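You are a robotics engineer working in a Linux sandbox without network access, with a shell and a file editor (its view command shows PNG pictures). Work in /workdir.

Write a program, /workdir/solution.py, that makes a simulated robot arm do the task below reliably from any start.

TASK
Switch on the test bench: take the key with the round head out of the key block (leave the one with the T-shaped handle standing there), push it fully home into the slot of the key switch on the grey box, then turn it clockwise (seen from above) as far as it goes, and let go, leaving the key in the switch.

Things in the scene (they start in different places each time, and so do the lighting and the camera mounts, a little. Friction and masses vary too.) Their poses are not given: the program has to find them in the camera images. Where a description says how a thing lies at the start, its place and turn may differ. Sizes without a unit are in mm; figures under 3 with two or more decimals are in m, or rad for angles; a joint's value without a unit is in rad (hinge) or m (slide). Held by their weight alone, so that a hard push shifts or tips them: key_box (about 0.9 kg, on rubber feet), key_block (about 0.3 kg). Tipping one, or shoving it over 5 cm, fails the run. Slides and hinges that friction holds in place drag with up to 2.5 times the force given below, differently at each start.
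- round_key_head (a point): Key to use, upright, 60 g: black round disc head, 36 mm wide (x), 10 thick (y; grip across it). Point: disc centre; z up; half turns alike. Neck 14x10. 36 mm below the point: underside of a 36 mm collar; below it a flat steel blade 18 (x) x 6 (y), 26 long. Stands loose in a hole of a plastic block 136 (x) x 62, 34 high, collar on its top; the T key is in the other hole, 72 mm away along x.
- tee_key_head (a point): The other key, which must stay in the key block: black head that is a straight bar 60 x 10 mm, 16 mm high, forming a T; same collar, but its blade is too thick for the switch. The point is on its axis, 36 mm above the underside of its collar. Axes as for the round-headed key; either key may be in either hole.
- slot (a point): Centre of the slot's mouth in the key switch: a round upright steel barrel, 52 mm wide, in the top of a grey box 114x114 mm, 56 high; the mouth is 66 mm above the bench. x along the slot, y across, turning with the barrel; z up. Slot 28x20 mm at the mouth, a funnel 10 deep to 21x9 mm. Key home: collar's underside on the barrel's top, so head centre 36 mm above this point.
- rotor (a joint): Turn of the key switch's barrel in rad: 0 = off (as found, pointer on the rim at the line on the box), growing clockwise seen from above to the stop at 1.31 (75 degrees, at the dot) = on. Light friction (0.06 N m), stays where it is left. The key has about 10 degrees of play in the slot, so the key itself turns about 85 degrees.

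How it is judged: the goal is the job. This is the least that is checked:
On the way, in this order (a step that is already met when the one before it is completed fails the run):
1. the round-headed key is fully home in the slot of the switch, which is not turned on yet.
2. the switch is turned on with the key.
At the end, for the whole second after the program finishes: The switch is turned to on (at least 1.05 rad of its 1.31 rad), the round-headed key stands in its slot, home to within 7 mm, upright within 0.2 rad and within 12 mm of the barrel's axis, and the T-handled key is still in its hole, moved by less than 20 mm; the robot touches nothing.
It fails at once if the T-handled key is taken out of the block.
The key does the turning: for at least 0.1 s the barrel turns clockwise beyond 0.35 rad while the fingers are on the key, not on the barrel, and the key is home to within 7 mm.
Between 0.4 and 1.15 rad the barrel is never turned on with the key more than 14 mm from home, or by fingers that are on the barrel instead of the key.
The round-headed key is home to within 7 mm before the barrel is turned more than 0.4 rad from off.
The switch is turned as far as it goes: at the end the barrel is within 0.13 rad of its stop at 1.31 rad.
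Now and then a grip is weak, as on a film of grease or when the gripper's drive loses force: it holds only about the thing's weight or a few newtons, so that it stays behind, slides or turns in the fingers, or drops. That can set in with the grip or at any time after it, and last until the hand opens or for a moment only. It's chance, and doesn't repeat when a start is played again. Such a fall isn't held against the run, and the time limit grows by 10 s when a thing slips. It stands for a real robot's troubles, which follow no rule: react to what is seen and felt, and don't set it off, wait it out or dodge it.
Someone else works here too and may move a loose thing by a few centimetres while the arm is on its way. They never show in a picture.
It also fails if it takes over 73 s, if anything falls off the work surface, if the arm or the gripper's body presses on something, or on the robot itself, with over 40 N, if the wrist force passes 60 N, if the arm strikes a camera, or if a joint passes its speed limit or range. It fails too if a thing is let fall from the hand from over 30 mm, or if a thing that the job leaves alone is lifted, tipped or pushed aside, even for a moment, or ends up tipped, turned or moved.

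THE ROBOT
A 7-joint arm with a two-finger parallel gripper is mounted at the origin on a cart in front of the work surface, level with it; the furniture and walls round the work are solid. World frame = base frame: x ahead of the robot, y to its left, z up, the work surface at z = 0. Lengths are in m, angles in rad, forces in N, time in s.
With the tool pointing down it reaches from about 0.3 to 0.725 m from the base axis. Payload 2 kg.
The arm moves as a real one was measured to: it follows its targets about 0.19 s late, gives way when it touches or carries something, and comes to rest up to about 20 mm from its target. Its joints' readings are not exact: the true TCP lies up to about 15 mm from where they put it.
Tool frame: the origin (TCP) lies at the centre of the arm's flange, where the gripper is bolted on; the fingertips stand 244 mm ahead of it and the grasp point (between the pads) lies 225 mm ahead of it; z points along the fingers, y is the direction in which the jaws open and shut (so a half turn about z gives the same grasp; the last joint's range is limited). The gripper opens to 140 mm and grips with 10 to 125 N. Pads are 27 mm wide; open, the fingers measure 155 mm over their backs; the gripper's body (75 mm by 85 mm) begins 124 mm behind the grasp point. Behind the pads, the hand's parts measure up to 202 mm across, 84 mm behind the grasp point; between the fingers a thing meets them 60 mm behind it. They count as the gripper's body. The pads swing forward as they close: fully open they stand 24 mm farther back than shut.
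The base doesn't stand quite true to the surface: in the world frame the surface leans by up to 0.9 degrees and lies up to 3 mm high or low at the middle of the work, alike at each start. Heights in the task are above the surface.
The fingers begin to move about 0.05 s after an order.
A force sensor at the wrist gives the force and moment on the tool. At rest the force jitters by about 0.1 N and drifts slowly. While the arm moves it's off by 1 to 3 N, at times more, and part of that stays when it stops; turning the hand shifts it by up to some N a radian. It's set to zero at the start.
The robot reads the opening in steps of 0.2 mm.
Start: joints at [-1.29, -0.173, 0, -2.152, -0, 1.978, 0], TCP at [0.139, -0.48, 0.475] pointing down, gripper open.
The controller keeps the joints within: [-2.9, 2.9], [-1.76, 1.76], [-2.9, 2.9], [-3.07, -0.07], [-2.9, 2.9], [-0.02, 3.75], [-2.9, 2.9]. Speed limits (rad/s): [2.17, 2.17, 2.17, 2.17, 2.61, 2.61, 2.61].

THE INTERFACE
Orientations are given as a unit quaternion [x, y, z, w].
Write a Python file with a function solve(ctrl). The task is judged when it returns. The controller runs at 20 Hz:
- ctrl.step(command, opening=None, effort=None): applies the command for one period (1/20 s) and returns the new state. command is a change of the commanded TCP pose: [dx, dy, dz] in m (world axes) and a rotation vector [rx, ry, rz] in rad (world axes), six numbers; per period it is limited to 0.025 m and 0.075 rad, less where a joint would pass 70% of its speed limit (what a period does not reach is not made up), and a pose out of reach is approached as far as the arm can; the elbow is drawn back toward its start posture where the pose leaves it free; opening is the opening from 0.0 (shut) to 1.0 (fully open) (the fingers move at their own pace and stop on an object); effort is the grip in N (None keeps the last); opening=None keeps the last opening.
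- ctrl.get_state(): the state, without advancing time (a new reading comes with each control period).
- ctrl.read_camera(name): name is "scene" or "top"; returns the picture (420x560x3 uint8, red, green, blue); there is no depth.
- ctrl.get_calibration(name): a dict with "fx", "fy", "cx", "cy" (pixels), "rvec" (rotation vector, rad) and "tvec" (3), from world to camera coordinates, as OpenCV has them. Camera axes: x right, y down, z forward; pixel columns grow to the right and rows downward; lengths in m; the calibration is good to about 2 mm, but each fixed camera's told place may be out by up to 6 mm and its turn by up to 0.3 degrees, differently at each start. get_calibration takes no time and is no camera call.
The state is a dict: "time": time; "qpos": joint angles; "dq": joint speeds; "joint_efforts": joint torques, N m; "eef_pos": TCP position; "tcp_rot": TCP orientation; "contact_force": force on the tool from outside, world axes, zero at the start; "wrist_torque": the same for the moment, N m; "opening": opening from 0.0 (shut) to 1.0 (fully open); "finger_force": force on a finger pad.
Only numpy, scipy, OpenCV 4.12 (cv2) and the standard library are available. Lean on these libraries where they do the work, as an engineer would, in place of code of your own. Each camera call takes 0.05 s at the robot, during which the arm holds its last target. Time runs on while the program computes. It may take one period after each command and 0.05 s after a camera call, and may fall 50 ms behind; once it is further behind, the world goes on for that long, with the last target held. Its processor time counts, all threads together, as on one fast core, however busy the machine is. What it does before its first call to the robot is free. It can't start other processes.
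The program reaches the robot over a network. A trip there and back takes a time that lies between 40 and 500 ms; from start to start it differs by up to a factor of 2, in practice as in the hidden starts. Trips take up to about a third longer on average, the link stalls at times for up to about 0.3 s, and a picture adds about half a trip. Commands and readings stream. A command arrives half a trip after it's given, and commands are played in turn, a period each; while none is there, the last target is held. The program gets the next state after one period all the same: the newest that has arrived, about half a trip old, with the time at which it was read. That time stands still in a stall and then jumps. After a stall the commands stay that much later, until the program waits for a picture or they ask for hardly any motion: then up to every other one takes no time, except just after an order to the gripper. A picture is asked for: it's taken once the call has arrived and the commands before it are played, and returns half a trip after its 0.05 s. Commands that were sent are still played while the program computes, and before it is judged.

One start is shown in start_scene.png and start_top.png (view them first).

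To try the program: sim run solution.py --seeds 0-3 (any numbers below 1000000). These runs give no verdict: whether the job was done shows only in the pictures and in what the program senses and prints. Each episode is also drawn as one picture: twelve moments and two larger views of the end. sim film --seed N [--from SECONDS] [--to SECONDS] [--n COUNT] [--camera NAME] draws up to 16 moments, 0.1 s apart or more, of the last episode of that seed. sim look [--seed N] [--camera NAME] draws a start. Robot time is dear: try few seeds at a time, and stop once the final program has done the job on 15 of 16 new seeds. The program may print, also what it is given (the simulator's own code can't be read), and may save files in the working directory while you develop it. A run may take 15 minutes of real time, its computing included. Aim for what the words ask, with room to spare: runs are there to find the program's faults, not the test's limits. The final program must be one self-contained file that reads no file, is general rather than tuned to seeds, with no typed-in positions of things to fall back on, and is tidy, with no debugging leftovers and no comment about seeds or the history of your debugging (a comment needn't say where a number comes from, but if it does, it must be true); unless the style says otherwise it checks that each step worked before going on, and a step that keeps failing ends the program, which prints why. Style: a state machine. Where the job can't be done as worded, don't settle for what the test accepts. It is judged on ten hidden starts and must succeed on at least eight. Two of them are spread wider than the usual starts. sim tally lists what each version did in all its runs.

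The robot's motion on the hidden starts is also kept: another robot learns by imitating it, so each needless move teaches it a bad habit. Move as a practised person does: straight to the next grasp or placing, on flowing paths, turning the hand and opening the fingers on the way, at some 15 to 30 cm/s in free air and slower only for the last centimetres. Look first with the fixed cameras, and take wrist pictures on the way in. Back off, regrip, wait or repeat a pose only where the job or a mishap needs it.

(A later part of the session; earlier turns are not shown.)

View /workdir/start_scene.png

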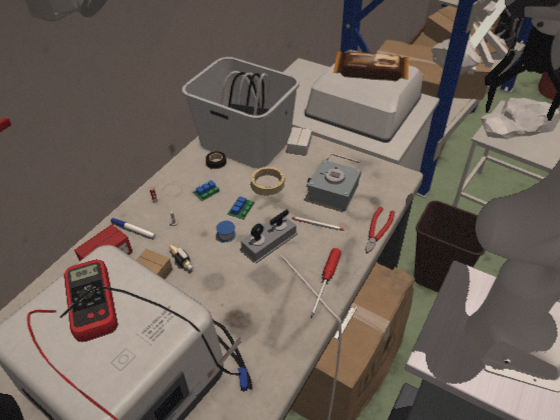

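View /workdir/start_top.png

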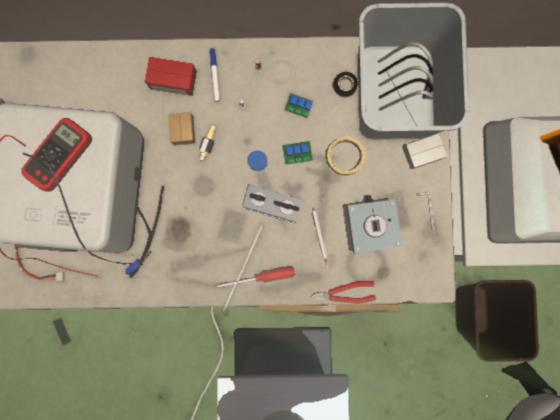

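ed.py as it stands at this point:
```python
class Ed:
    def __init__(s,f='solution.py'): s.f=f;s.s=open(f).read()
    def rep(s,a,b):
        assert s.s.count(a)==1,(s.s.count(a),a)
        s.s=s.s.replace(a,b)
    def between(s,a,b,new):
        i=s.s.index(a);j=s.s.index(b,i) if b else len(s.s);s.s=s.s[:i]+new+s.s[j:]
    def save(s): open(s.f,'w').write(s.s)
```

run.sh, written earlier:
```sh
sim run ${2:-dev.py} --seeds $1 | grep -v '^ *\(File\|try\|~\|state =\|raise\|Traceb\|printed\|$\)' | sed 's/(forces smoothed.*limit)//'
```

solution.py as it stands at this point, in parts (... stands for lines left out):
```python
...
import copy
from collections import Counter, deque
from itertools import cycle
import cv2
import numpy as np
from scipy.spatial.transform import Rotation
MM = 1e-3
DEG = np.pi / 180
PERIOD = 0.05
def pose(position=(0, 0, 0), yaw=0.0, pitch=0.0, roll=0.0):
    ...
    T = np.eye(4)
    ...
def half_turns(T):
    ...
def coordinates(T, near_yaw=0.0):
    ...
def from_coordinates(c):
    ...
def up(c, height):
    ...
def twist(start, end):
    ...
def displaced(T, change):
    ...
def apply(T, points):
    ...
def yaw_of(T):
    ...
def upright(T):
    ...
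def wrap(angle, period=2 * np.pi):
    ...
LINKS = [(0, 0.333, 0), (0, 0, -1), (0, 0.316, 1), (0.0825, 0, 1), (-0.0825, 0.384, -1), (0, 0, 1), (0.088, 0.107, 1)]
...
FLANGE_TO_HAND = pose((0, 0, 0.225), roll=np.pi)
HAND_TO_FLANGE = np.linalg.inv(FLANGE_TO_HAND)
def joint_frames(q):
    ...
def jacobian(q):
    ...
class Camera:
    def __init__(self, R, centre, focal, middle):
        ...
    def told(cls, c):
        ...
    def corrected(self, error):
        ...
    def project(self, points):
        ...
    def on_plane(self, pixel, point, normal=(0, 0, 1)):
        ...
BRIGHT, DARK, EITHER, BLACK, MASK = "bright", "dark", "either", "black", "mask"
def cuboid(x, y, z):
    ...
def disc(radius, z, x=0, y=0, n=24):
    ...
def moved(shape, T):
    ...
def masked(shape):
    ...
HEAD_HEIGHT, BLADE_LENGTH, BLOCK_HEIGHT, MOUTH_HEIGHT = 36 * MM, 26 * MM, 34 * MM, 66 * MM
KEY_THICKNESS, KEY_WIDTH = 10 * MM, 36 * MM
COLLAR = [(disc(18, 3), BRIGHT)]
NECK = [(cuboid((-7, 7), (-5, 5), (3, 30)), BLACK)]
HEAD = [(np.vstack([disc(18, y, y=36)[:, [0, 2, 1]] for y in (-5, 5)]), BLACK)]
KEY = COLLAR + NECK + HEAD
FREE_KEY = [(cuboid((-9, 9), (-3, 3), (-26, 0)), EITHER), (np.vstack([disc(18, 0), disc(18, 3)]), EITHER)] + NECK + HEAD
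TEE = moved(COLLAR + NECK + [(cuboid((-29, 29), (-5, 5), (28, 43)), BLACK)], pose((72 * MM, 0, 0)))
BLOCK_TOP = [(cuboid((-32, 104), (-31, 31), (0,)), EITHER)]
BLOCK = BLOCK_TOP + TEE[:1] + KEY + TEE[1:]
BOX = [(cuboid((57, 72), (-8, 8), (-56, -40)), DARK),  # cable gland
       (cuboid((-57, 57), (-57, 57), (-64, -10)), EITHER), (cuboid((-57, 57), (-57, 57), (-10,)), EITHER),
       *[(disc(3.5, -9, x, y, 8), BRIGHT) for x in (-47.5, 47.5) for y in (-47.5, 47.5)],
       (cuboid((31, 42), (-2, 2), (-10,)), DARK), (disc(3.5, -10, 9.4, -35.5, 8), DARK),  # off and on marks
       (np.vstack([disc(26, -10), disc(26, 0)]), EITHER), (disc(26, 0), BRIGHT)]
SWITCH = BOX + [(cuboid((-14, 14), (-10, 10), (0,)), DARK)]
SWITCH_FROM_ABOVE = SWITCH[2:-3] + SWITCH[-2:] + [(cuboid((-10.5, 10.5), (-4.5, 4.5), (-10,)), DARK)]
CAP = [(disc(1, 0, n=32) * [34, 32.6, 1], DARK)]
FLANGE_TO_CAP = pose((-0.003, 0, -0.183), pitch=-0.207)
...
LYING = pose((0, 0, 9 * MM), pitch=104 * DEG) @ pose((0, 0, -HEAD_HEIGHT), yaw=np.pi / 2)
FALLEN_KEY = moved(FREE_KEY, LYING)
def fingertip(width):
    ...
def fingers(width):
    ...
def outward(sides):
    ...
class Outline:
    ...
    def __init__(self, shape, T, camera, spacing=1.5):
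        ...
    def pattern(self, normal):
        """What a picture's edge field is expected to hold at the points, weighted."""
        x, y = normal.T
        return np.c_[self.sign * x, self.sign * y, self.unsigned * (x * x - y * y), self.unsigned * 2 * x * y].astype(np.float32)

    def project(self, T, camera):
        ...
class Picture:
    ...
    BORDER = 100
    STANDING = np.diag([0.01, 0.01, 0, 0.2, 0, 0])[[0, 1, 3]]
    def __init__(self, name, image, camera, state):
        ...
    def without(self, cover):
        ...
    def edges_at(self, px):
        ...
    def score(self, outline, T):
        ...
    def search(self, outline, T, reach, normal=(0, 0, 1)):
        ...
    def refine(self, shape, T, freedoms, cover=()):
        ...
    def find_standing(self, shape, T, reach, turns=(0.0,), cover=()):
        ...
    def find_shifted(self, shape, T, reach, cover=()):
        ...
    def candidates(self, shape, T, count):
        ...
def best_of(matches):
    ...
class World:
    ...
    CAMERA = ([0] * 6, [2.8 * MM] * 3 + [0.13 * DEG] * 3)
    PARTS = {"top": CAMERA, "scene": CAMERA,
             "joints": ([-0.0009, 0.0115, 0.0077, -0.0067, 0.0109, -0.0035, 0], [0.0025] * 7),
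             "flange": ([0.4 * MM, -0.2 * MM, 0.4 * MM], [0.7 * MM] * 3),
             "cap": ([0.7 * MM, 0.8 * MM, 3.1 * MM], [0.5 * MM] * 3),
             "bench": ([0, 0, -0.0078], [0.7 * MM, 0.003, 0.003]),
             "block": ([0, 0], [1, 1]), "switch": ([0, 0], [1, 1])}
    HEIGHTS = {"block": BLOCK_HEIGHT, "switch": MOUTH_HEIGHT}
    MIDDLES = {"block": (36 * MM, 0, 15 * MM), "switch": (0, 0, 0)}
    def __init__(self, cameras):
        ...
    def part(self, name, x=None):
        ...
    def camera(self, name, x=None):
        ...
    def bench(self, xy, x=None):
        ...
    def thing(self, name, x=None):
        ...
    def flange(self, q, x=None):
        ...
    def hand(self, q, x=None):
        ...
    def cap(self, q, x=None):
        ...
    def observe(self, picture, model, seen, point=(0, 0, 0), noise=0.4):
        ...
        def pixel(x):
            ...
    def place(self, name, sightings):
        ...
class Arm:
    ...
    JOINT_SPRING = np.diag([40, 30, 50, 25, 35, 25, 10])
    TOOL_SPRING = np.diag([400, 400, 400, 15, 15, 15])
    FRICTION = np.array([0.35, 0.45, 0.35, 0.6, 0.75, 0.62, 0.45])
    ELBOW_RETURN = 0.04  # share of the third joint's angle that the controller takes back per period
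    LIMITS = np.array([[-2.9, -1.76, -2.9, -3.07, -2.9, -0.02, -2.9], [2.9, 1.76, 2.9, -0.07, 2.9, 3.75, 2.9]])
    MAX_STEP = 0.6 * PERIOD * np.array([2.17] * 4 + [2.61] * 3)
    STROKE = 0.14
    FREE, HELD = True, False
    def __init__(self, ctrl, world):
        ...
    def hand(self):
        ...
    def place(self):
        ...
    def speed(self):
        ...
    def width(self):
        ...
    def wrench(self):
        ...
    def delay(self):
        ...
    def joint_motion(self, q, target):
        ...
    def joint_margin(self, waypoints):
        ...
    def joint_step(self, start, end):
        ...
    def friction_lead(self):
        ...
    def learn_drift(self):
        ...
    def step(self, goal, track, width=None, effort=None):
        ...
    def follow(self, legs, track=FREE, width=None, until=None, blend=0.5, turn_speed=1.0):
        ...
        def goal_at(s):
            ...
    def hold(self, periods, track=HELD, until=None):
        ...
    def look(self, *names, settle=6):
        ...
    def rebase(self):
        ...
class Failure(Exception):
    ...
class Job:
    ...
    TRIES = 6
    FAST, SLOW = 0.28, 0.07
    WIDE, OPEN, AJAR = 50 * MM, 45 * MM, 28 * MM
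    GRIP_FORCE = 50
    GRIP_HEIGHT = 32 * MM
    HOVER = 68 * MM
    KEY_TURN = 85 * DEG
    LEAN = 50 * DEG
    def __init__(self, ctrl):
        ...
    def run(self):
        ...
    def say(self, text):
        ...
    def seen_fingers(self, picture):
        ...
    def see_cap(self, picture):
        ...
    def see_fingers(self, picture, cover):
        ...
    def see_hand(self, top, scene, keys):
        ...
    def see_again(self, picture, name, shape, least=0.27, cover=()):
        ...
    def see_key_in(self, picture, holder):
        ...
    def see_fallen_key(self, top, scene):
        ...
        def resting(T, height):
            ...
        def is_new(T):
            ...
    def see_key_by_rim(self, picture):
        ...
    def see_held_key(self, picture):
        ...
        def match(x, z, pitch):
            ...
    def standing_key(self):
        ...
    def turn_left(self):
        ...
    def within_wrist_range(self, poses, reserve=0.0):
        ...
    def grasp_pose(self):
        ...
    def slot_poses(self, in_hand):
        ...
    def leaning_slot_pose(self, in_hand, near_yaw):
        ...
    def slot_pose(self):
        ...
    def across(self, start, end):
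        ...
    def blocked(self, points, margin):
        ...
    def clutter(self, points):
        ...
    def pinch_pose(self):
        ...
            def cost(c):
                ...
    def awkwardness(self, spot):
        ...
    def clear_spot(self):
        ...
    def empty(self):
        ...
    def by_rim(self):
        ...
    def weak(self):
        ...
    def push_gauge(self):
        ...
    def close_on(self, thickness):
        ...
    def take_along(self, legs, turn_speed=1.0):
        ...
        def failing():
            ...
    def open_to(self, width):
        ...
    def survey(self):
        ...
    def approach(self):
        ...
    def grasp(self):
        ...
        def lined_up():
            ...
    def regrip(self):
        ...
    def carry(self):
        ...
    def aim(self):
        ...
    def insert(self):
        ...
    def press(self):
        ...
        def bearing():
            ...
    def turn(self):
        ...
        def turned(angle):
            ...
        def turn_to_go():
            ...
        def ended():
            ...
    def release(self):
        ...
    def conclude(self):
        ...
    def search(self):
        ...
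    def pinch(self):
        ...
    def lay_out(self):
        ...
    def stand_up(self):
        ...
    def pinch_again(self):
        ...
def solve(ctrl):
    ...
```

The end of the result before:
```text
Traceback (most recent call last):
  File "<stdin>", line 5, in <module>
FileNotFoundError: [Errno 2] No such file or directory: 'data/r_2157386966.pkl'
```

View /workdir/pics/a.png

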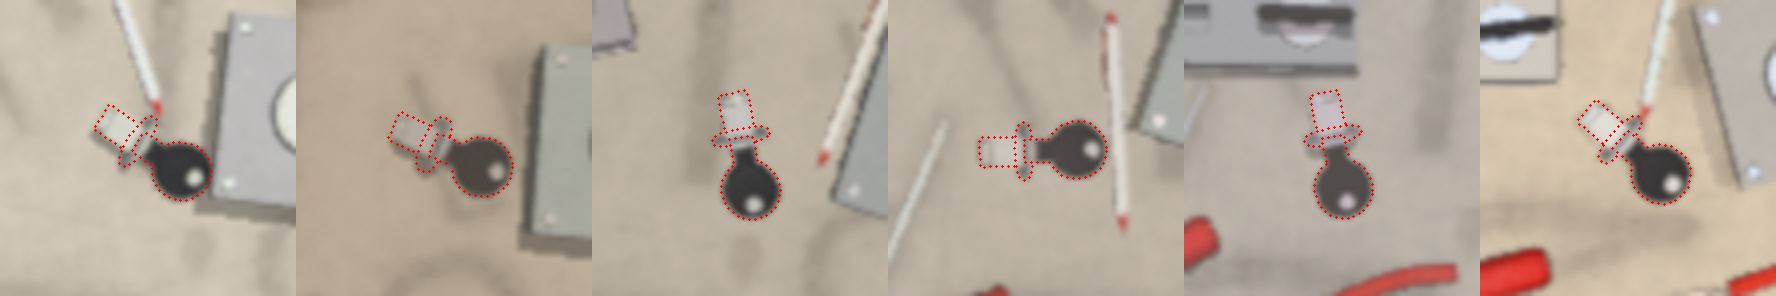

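```bash
cd /workdir && : > hook.py && cat > e103.py <<'EOF'
from ed import Ed
e=Ed()
e.rep('''        return np.c_[self.sign * x, self.sign * y, self.unsigned * (x * x - y * y), self.unsigned * 2 * x * y].astype(np.float32)
''','''        signed, unsigned = self.sign * [x, y], self.unsigned * [x * x - y * y, 2 * x * y]
        return np.column_stack([*signed, *unsigned]).astype(np.float32)
''')
e.save()
EOF
python e103.py; python - <<'EOF'
import ast,re
s=open('/workdir/solution.py').read();t=ast.parse(s)
names=[n.name for n in ast.walk(t) if isinstance(n,(ast.FunctionDef,ast.ClassDef))]+re.findall(r'\b[A-Z][A-Z_]{2,}\b',s)
print({n for n in names if len(re.findall(r'\b'+n+r'\b',s))<2})
EOF
grep -n "#" solution.py | grep -v -- "-----" ; sim run solution.py --seeds 200-203
```

```text
{'INTER_LINEAR', 'BORDER_CONSTANT', 'INTER_CUBIC', 'INTER_NEAREST'}
76:# Per joint: a, d and the twist in quarter turns (modified Denavit-Hartenberg).
78:# The hand's frame lies at the grasp point, with z back along the fingers and y across the pads.
120:# A shape is a list of convex parts (corners, shade); later parts hide earlier ones. The shade says
121:# how a part stands out from what is around it. BLACK parts merge, and a MASK only hides.
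142:# Key, block and switch have their origin where the underside of the round key's collar rests.
153:BOX = [(cuboid((57, 72), (-8, 8), (-56, -40)), DARK),  # cable gland
156:       (cuboid((31, 42), (-2, 2), (-10,)), DARK), (disc(3.5, -10, 9.4, -35.5, 8), DARK),  # off and on marks
162:# A fallen key rests on its collar and the end of its head. This is its pose over the spot
163:# beneath the head's centre, with the head pointing along x.
249:        # The edge's direction, and its doubled direction, which is the same for either shade.
371:    # Each part's starting value and spread; those of arm and bench come from a calibration of this cell.
453:    ELBOW_RETURN = 0.04  # share of the third joint's angle that the controller takes back per period
462:        self.goal = np.zeros(6)  # where the hand should be
463:        self.drift = np.zeros(6)  # where it comes to rest, less where it is told to go
464:        self.history = deque(maxlen=30)  # where it has been told to go
465:        self.sent = self.sent_joints = None  # the controller's target for the flange, and for the joints
594:        if np.linalg.norm(gap[:3]) > 0.025 or np.linalg.norm(gap[3:]) > 5 * DEG:  # commands have been cut short
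623:        self.holder = "block"      # what the key stands in, when it isn't in the hand
624:        self.key_yaw = 0.0         # the key's turn in its holder
625:        self.in_hand = np.eye(4)   # the key's pose in the hand's frame
626:        self.spot = None           # where a fallen key lies
627:        self.lean = 0.0            # the hand's lean for picking it up
628:        self.tilt_steps = cycle(np.array([-11, 22, -11]) * DEG)  # to one side, to the other, and back
819:        # From above, the round head can be taken askew, and the collar is as wide as the head.
1016:            if self.by_rim():  # it may have tilted between the pads, which the pictures don't show
seed 200: ran (20.44 s, 0.78 s of it while the program computed)
  peaks (forces smoothed over 0.04 s; joint_speed as a share of its limit): {'wrist_N': 13.02, 'joint_speed': 0.54}
  printed:
      0.0 s  survey
      0.7 s  approach
      5.3 s  grasp
      7.6 s  carry
     10.4 s  aim
     11.4 s  insert
     12.9 s  press
     13.6 s  the key is home (+2.8 mm)
     13.6 s  turn
     16.9 s  the stop is felt with the key turned by 91 degrees
     16.9 s  release
     18.9 s  conclude
     18.9 s  done: the switch is on, and the key is seen turned by 81 degrees
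seed 201: ran (20.94 s, 0.75 s of it while the program computed)
  peaks (forces smoothed over 0.04 s; joint_speed as a share of its limit): {'wrist_N': 13.85, 'joint_speed': 0.5}
  printed:
      0.0 s  survey
      0.5 s  approach
      5.3 s  grasp
      7.8 s  carry
     11.0 s  aim
     12.1 s  insert
     13.6 s  press
     14.4 s  the key is home (+1.9 mm)
     14.4 s  turn
     17.6 s  the stop is felt with the key turned by 91 degrees
     17.6 s  release
     19.5 s  conclude
     19.5 s  done: the switch is on, and the key is seen turned by 83 degrees
seed 202: ran (20.88 s, 0.76 s of it while the program computed)
  peaks (forces smoothed over 0.04 s; joint_speed as a share of its limit): {'wrist_N': 13.35, 'joint_speed': 0.54}
  printed:
      0.0 s  survey
      0.8 s  approach
      5.4 s  grasp
      7.8 s  carry
     10.7 s  aim
     11.9 s  insert
     13.4 s  press
     14.2 s  the key is home (+1.7 mm)
     14.2 s  turn
     17.4 s  the stop is felt with the key turned by 92 degrees
     17.4 s  release
     19.4 s  conclude
     19.4 s  done: the switch is on, and the key is seen turned by 84 degrees
seed 203: ran (24.86 s, 0.77 s of it while the program computed)
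  peaks (forces smoothed over 0.04 s; joint_speed as a share of its limit): {'wrist_N': 19.43, 'joint_speed': 0.5}; upsets: ['key_box was moved 23 mm at 9.6 s']
  printed:
      0.0 s  survey
      0.5 s  approach
      4.9 s  grasp
      7.1 s  carry
     10.1 s  aim
     11.2 s  the switch has moved by 23 mm
     11.2 s  insert
     13.2 s  press
     14.4 s  the key is home (-8.5 mm)
     14.4 s  the grip is too poor for turning
     14.4 s  regrip
     14.7 s  grasp
     17.4 s  press
     18.6 s  the key is home (-0.5 mm)
     18.6 s  turn
     21.6 s  the stop is felt with the key turned by 90 degrees
     21.6 s  release
     23.4 s  conclude
     23.4 s  done: the switch is on, and the key is seen turned by 78 degrees
seed 200 drawn, picture: /workdir/pics/film_46_200.png
seed 201 drawn, picture: /workdir/pics/film_46_201.png
seed 202 drawn, picture: /workdir/pics/film_46_202.png
seed 203 drawn, picture: /workdir/pics/film_46_203.png
4 run
```

View /workdir/pics/film_46_203.png

```bash
cd /workdir && sim film --seed 203 --from 10 --to 17.5 --n 16 --camera scene
```

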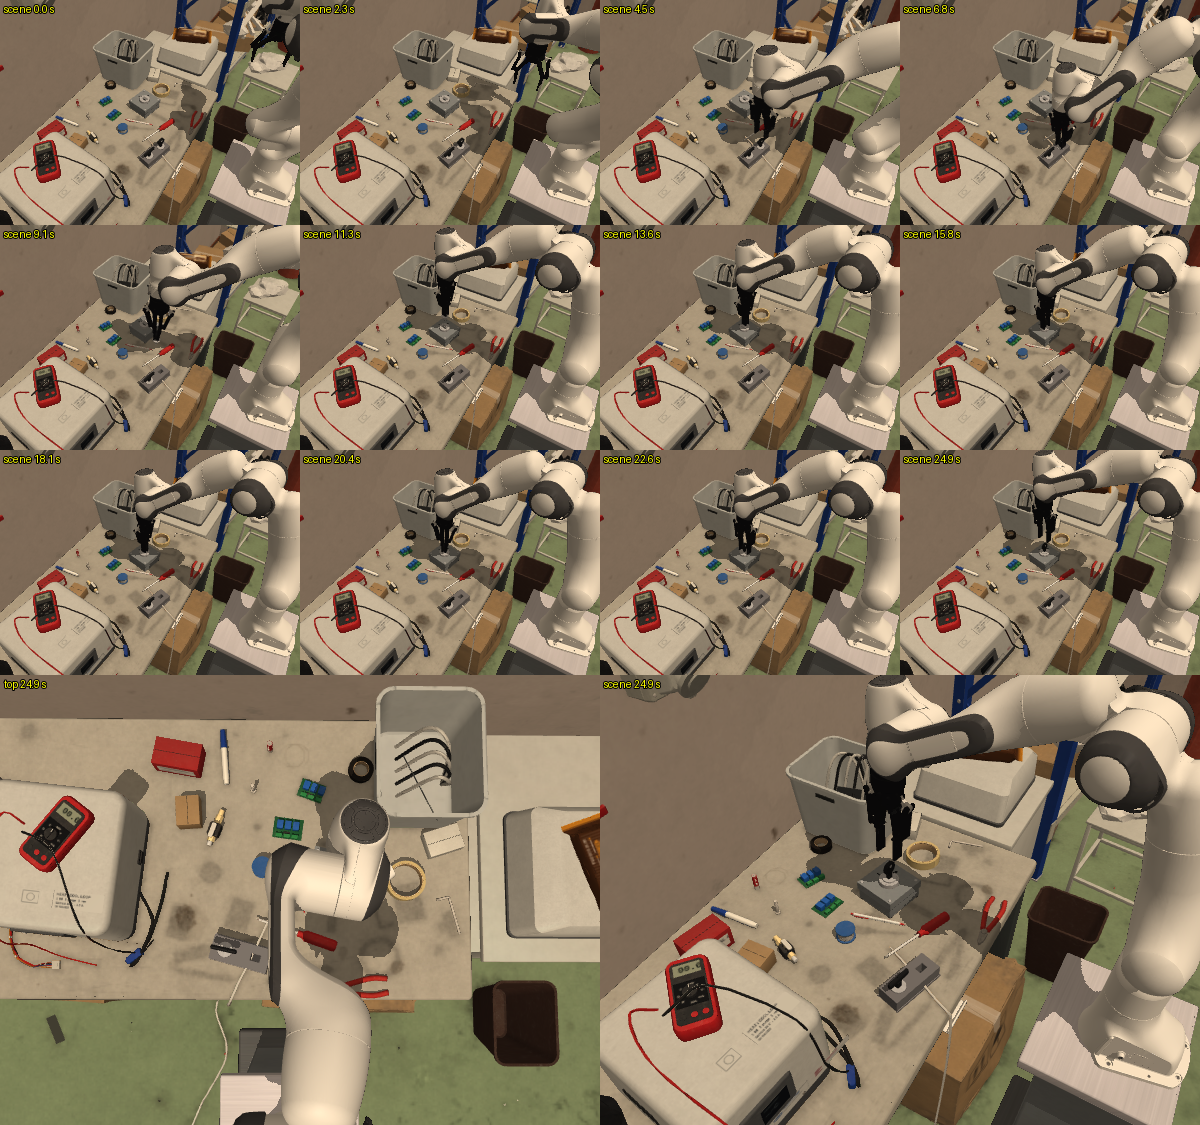

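```text
picture: /workdir/pics/part_2_203.png
```

```bash
cd /workdir && bash run.sh 204-209 solution.py | grep -v ' s  \(survey\|insert\|conclude\|release\|turn\|press\|aim\)$'
```

```text
seed 204: ran (20.43 s, 0.75 s of it while the program computed)
  peaks : {'wrist_N': 13.46, 'joint_speed': 0.52}
      0.5 s  approach
      5.2 s  grasp
      8.0 s  carry
     14.2 s  the key is home (+0.5 mm)
     17.1 s  the stop is felt with the key turned by 90 degrees
     19.0 s  done: the switch is on, and the key is seen turned by 78 degrees
seed 205: ran (21.87 s, 0.69 s of it while the program computed)
  peaks : {'wrist_N': 14.88, 'joint_speed': 0.51}; upsets: ['key_box was moved 21 mm at 11.0 s']
      0.5 s  approach
      5.5 s  grasp
      8.2 s  carry
     12.6 s  the switch has moved by 20 mm
     15.2 s  the key is home (+1.6 mm)
     18.5 s  the stop is felt with the key turned by 91 degrees
     20.4 s  done: the switch is on, and the key is seen turned by 82 degrees
seed 206: ran (19.5 s, 0.75 s of it while the program computed)
  peaks : {'wrist_N': 12.16, 'joint_speed': 0.47}; upsets: ['key_box was moved 22 mm at 9.0 s']
      0.4 s  approach
      4.6 s  grasp
      6.7 s  carry
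     10.2 s  the switch has moved by 23 mm
     12.9 s  the key is home (+1.3 mm)
     16.1 s  the stop is felt with the key turned by 91 degrees
     18.1 s  done: the switch is on, and the key is seen turned by 81 degrees
seed 207: ran (21.08 s, 0.74 s of it while the program computed)
  peaks : {'wrist_N': 12.99, 'joint_speed': 0.6}; upsets: ['key_box was moved 16 mm at 2.2 s']
      0.6 s  approach
      5.3 s  the switch has moved by 16 mm
      5.3 s  grasp
      7.8 s  carry
     14.2 s  the key is home (+0.5 mm)
     17.4 s  the stop is felt with the key turned by 90 degrees
     19.6 s  done: the switch is on, and the key is seen turned by 83 degrees
seed 208: ran (21.41 s, 0.69 s of it while the program computed)
  peaks : {'wrist_N': 14.56, 'joint_speed': 0.54}
      0.6 s  approach
      5.5 s  grasp
      7.9 s  carry
     14.4 s  the key is home (+1.1 mm)
     17.7 s  the stop is felt with the key turned by 91 degrees
     19.9 s  done: the switch is on, and the key is seen turned by 88 degrees
seed 209: ran (20.47 s, 0.7 s of it while the program computed)
  peaks : {'wrist_N': 12.01, 'joint_speed': 0.41}
      0.5 s  approach
      5.3 s  grasp
      7.9 s  carry
     14.0 s  the key is home (+1.2 mm)
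     17.1 s  the stop is felt with the key turned by 90 degrees
     19.0 s  done: the switch is on, and the key is seen turned by 78 degrees
seed 204 drawn, picture: /workdir/pics/film_52_204.png
seed 205 drawn, picture: /workdir/pics/film_52_205.png
seed 206 drawn, picture: /workdir/pics/film_52_206.png
seed 207 drawn, picture: /workdir/pics/film_52_207.png
seed 208 drawn, picture: /workdir/pics/film_52_208.png
seed 209 drawn, picture: /workdir/pics/film_52_209.png
6 run
```

```bash
cd /workdir && bash run.sh 210-215 solution.py | grep -v ' s  \(survey\|insert\|conclude\|release\|turn\|press\|aim\)$'
```

```text
seed 210: ran (20.68 s, 0.69 s of it while the program computed)
  peaks : {'wrist_N': 11.84, 'joint_speed': 0.48}; upsets: ['key_box was moved 23 mm at 10.2 s']
      0.5 s  approach
      5.3 s  grasp
      7.5 s  carry
     11.7 s  the switch has moved by 23 mm
     14.2 s  the key is home (+2.3 mm)
     17.4 s  the stop is felt with the key turned by 92 degrees
     19.2 s  done: the switch is on, and the key is seen turned by 82 degrees
seed 211: ran (20.65 s, 0.66 s of it while the program computed)
  peaks : {'wrist_N': 11.91, 'joint_speed': 0.48}; upsets: ['key_box was moved 22 mm at 10.4 s']
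      0.5 s  approach
      5.4 s  grasp
      7.5 s  carry
     11.8 s  the switch has moved by 22 mm
     14.3 s  the key is home (+1.8 mm)
     17.5 s  the stop is felt with the key turned by 92 degrees
     19.2 s  done: the switch is on, and the key is seen turned by 84 degrees
seed 212: ran (20.51 s, 0.74 s of it while the program computed)
  peaks : {'wrist_N': 11.59, 'joint_speed': 0.57}
      0.6 s  approach
      4.8 s  grasp
      7.0 s  carry
     13.6 s  the key is home (+1.7 mm)
     16.8 s  the stop is felt with the key turned by 90 degrees
     19.0 s  done: the switch is on, and the key is seen turned by 82 degrees
seed 213: ran (21.55 s, 0.92 s of it while the program computed)
  peaks : {'wrist_N': 13.55, 'joint_speed': 0.52}
      0.8 s  approach
      5.5 s  grasp
      8.2 s  carry
     15.0 s  the key is home (+1.3 mm)
     18.1 s  the stop is felt with the key turned by 90 degrees
     20.1 s  done: the switch is on, and the key is seen turned by 80 degrees
seed 214: ran (21.56 s, 0.69 s of it while the program computed)
  peaks : {'wrist_N': 13.8, 'joint_speed': 0.53}; upsets: ['key_box was moved 24 mm at 10.3 s']
      0.4 s  approach
      4.9 s  grasp
      7.7 s  carry
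     12.3 s  the switch has moved by 23 mm
     15.1 s  the key is home (+1.9 mm)
     18.2 s  the stop is felt with the key turned by 91 degrees
     20.1 s  done: the switch is on, and the key is seen turned by 82 degrees
seed 215: ran (22.12 s, 0.74 s of it while the program computed)
  peaks : {'wrist_N': 18.2, 'joint_speed': 0.5}; upsets: ['key_box was moved 25 mm at 3.0 s']
      0.7 s  approach
      5.1 s  grasp
      7.7 s  carry
     12.5 s  the switch has moved by 26 mm
     15.2 s  the key is home (+1.5 mm)
     18.4 s  the stop is felt with the key turned by 90 degrees
     20.6 s  done: the switch is on, and the key is seen turned by 84 degrees
seed 210 drawn, picture: /workdir/pics/film_58_210.png
seed 211 drawn, picture: /workdir/pics/film_58_211.png
seed 212 drawn, picture: /workdir/pics/film_58_212.png
seed 213 drawn, picture: /workdir/pics/film_58_213.png
seed 214 drawn, picture: /workdir/pics/film_58_214.png
seed 215 drawn, picture: /workdir/pics/film_58_215.png
6 run
```

```bash
cd /workdir && python - <<'EOF'
import cv2,glob,numpy as np
ims=[]
for s in range(200,216):
    im=cv2.imread(glob.glob('pics/film_*_%d.png'%s)[0])[675+130:675+390,600+190:600+420]
    im=cv2.resize((255*(im/255)**.8).astype(np.uint8),None,fx=2,fy=2,interpolation=cv2.INTER_CUBIC)
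    cv2.putText(im,str(s),(5,25),0,.9,(0,255,255),2);ims.append(im)
for k in range(2): cv2.imwrite('pics/end%d.png'%k,np.vstack([np.hstack(ims[8*k+i:8*k+i+4]) for i in (0,4)]))
EOF
sim tally | tail -30; md5sum solution.py; grep -n "open(\|seed\|import" solution.py
```

View /workdir/pics/end0.png

View /workdir/pics/end1.png

```text
version 1, grab.py: 4 runs, on seeds 0-3; peak wrist force 0 N, highest fall 0 mm, largest shift of a thing to be left alone 0 mm
version 2, ex1.py: 1 runs, on seeds 1; peak wrist force 1 N, highest fall 0 mm, largest shift of a thing to be left alone 0 mm
version 3, dev.py: 24 runs, on seeds 0-15; peak wrist force 45 N, highest fall 90 mm, largest shift of a thing to be left alone 75 mm
version 4, dev.py: 13 runs, on seeds 16-22; peak wrist force 26 N, highest fall 97 mm, largest shift of a thing to be left alone 34 mm
version 5, solution.py as it stands: 16 runs, on seeds 200-215; peak wrist force 19 N, highest fall 0 mm, largest shift of a thing to be left alone 0 mm
908a8652c121d65724742bc822aaf36e  solution.py
7:import copy
8:from collections import Counter, deque
9:from itertools import cycle
11:import cv2
12:import numpy as np
13:from scipy.spatial.transform import Rotation
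```

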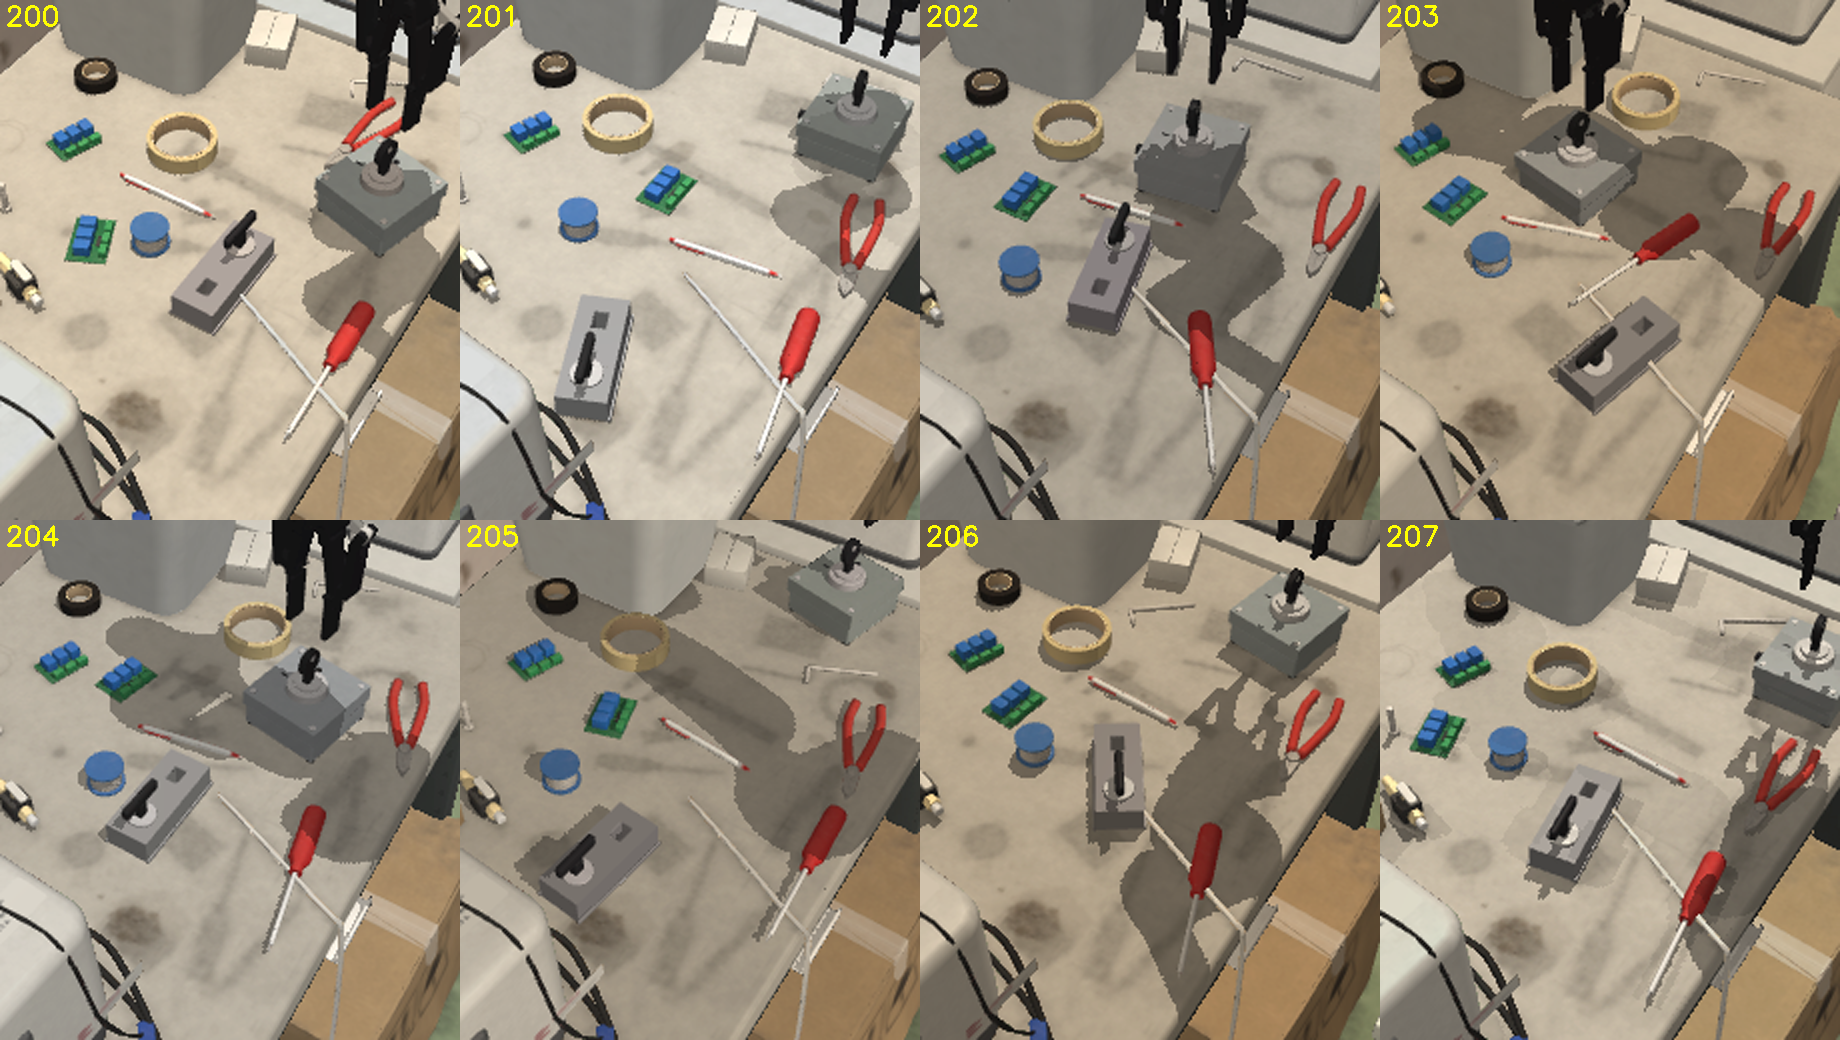

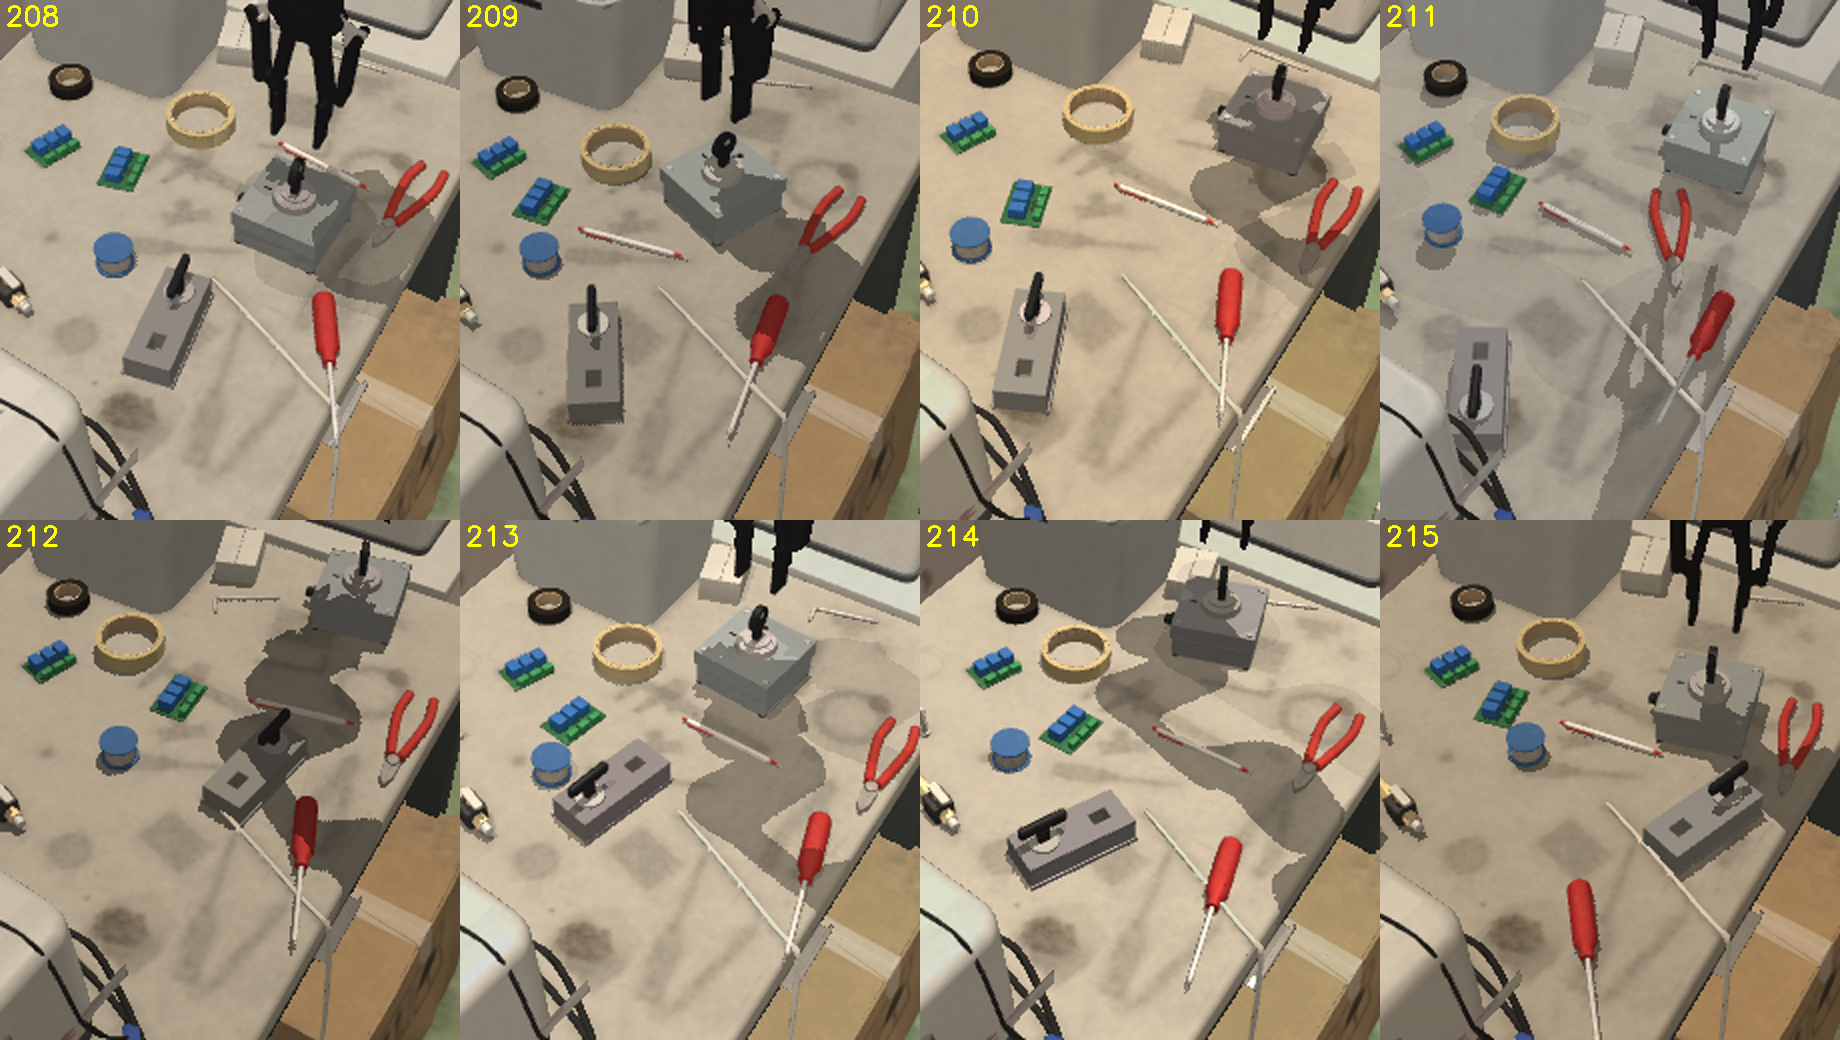

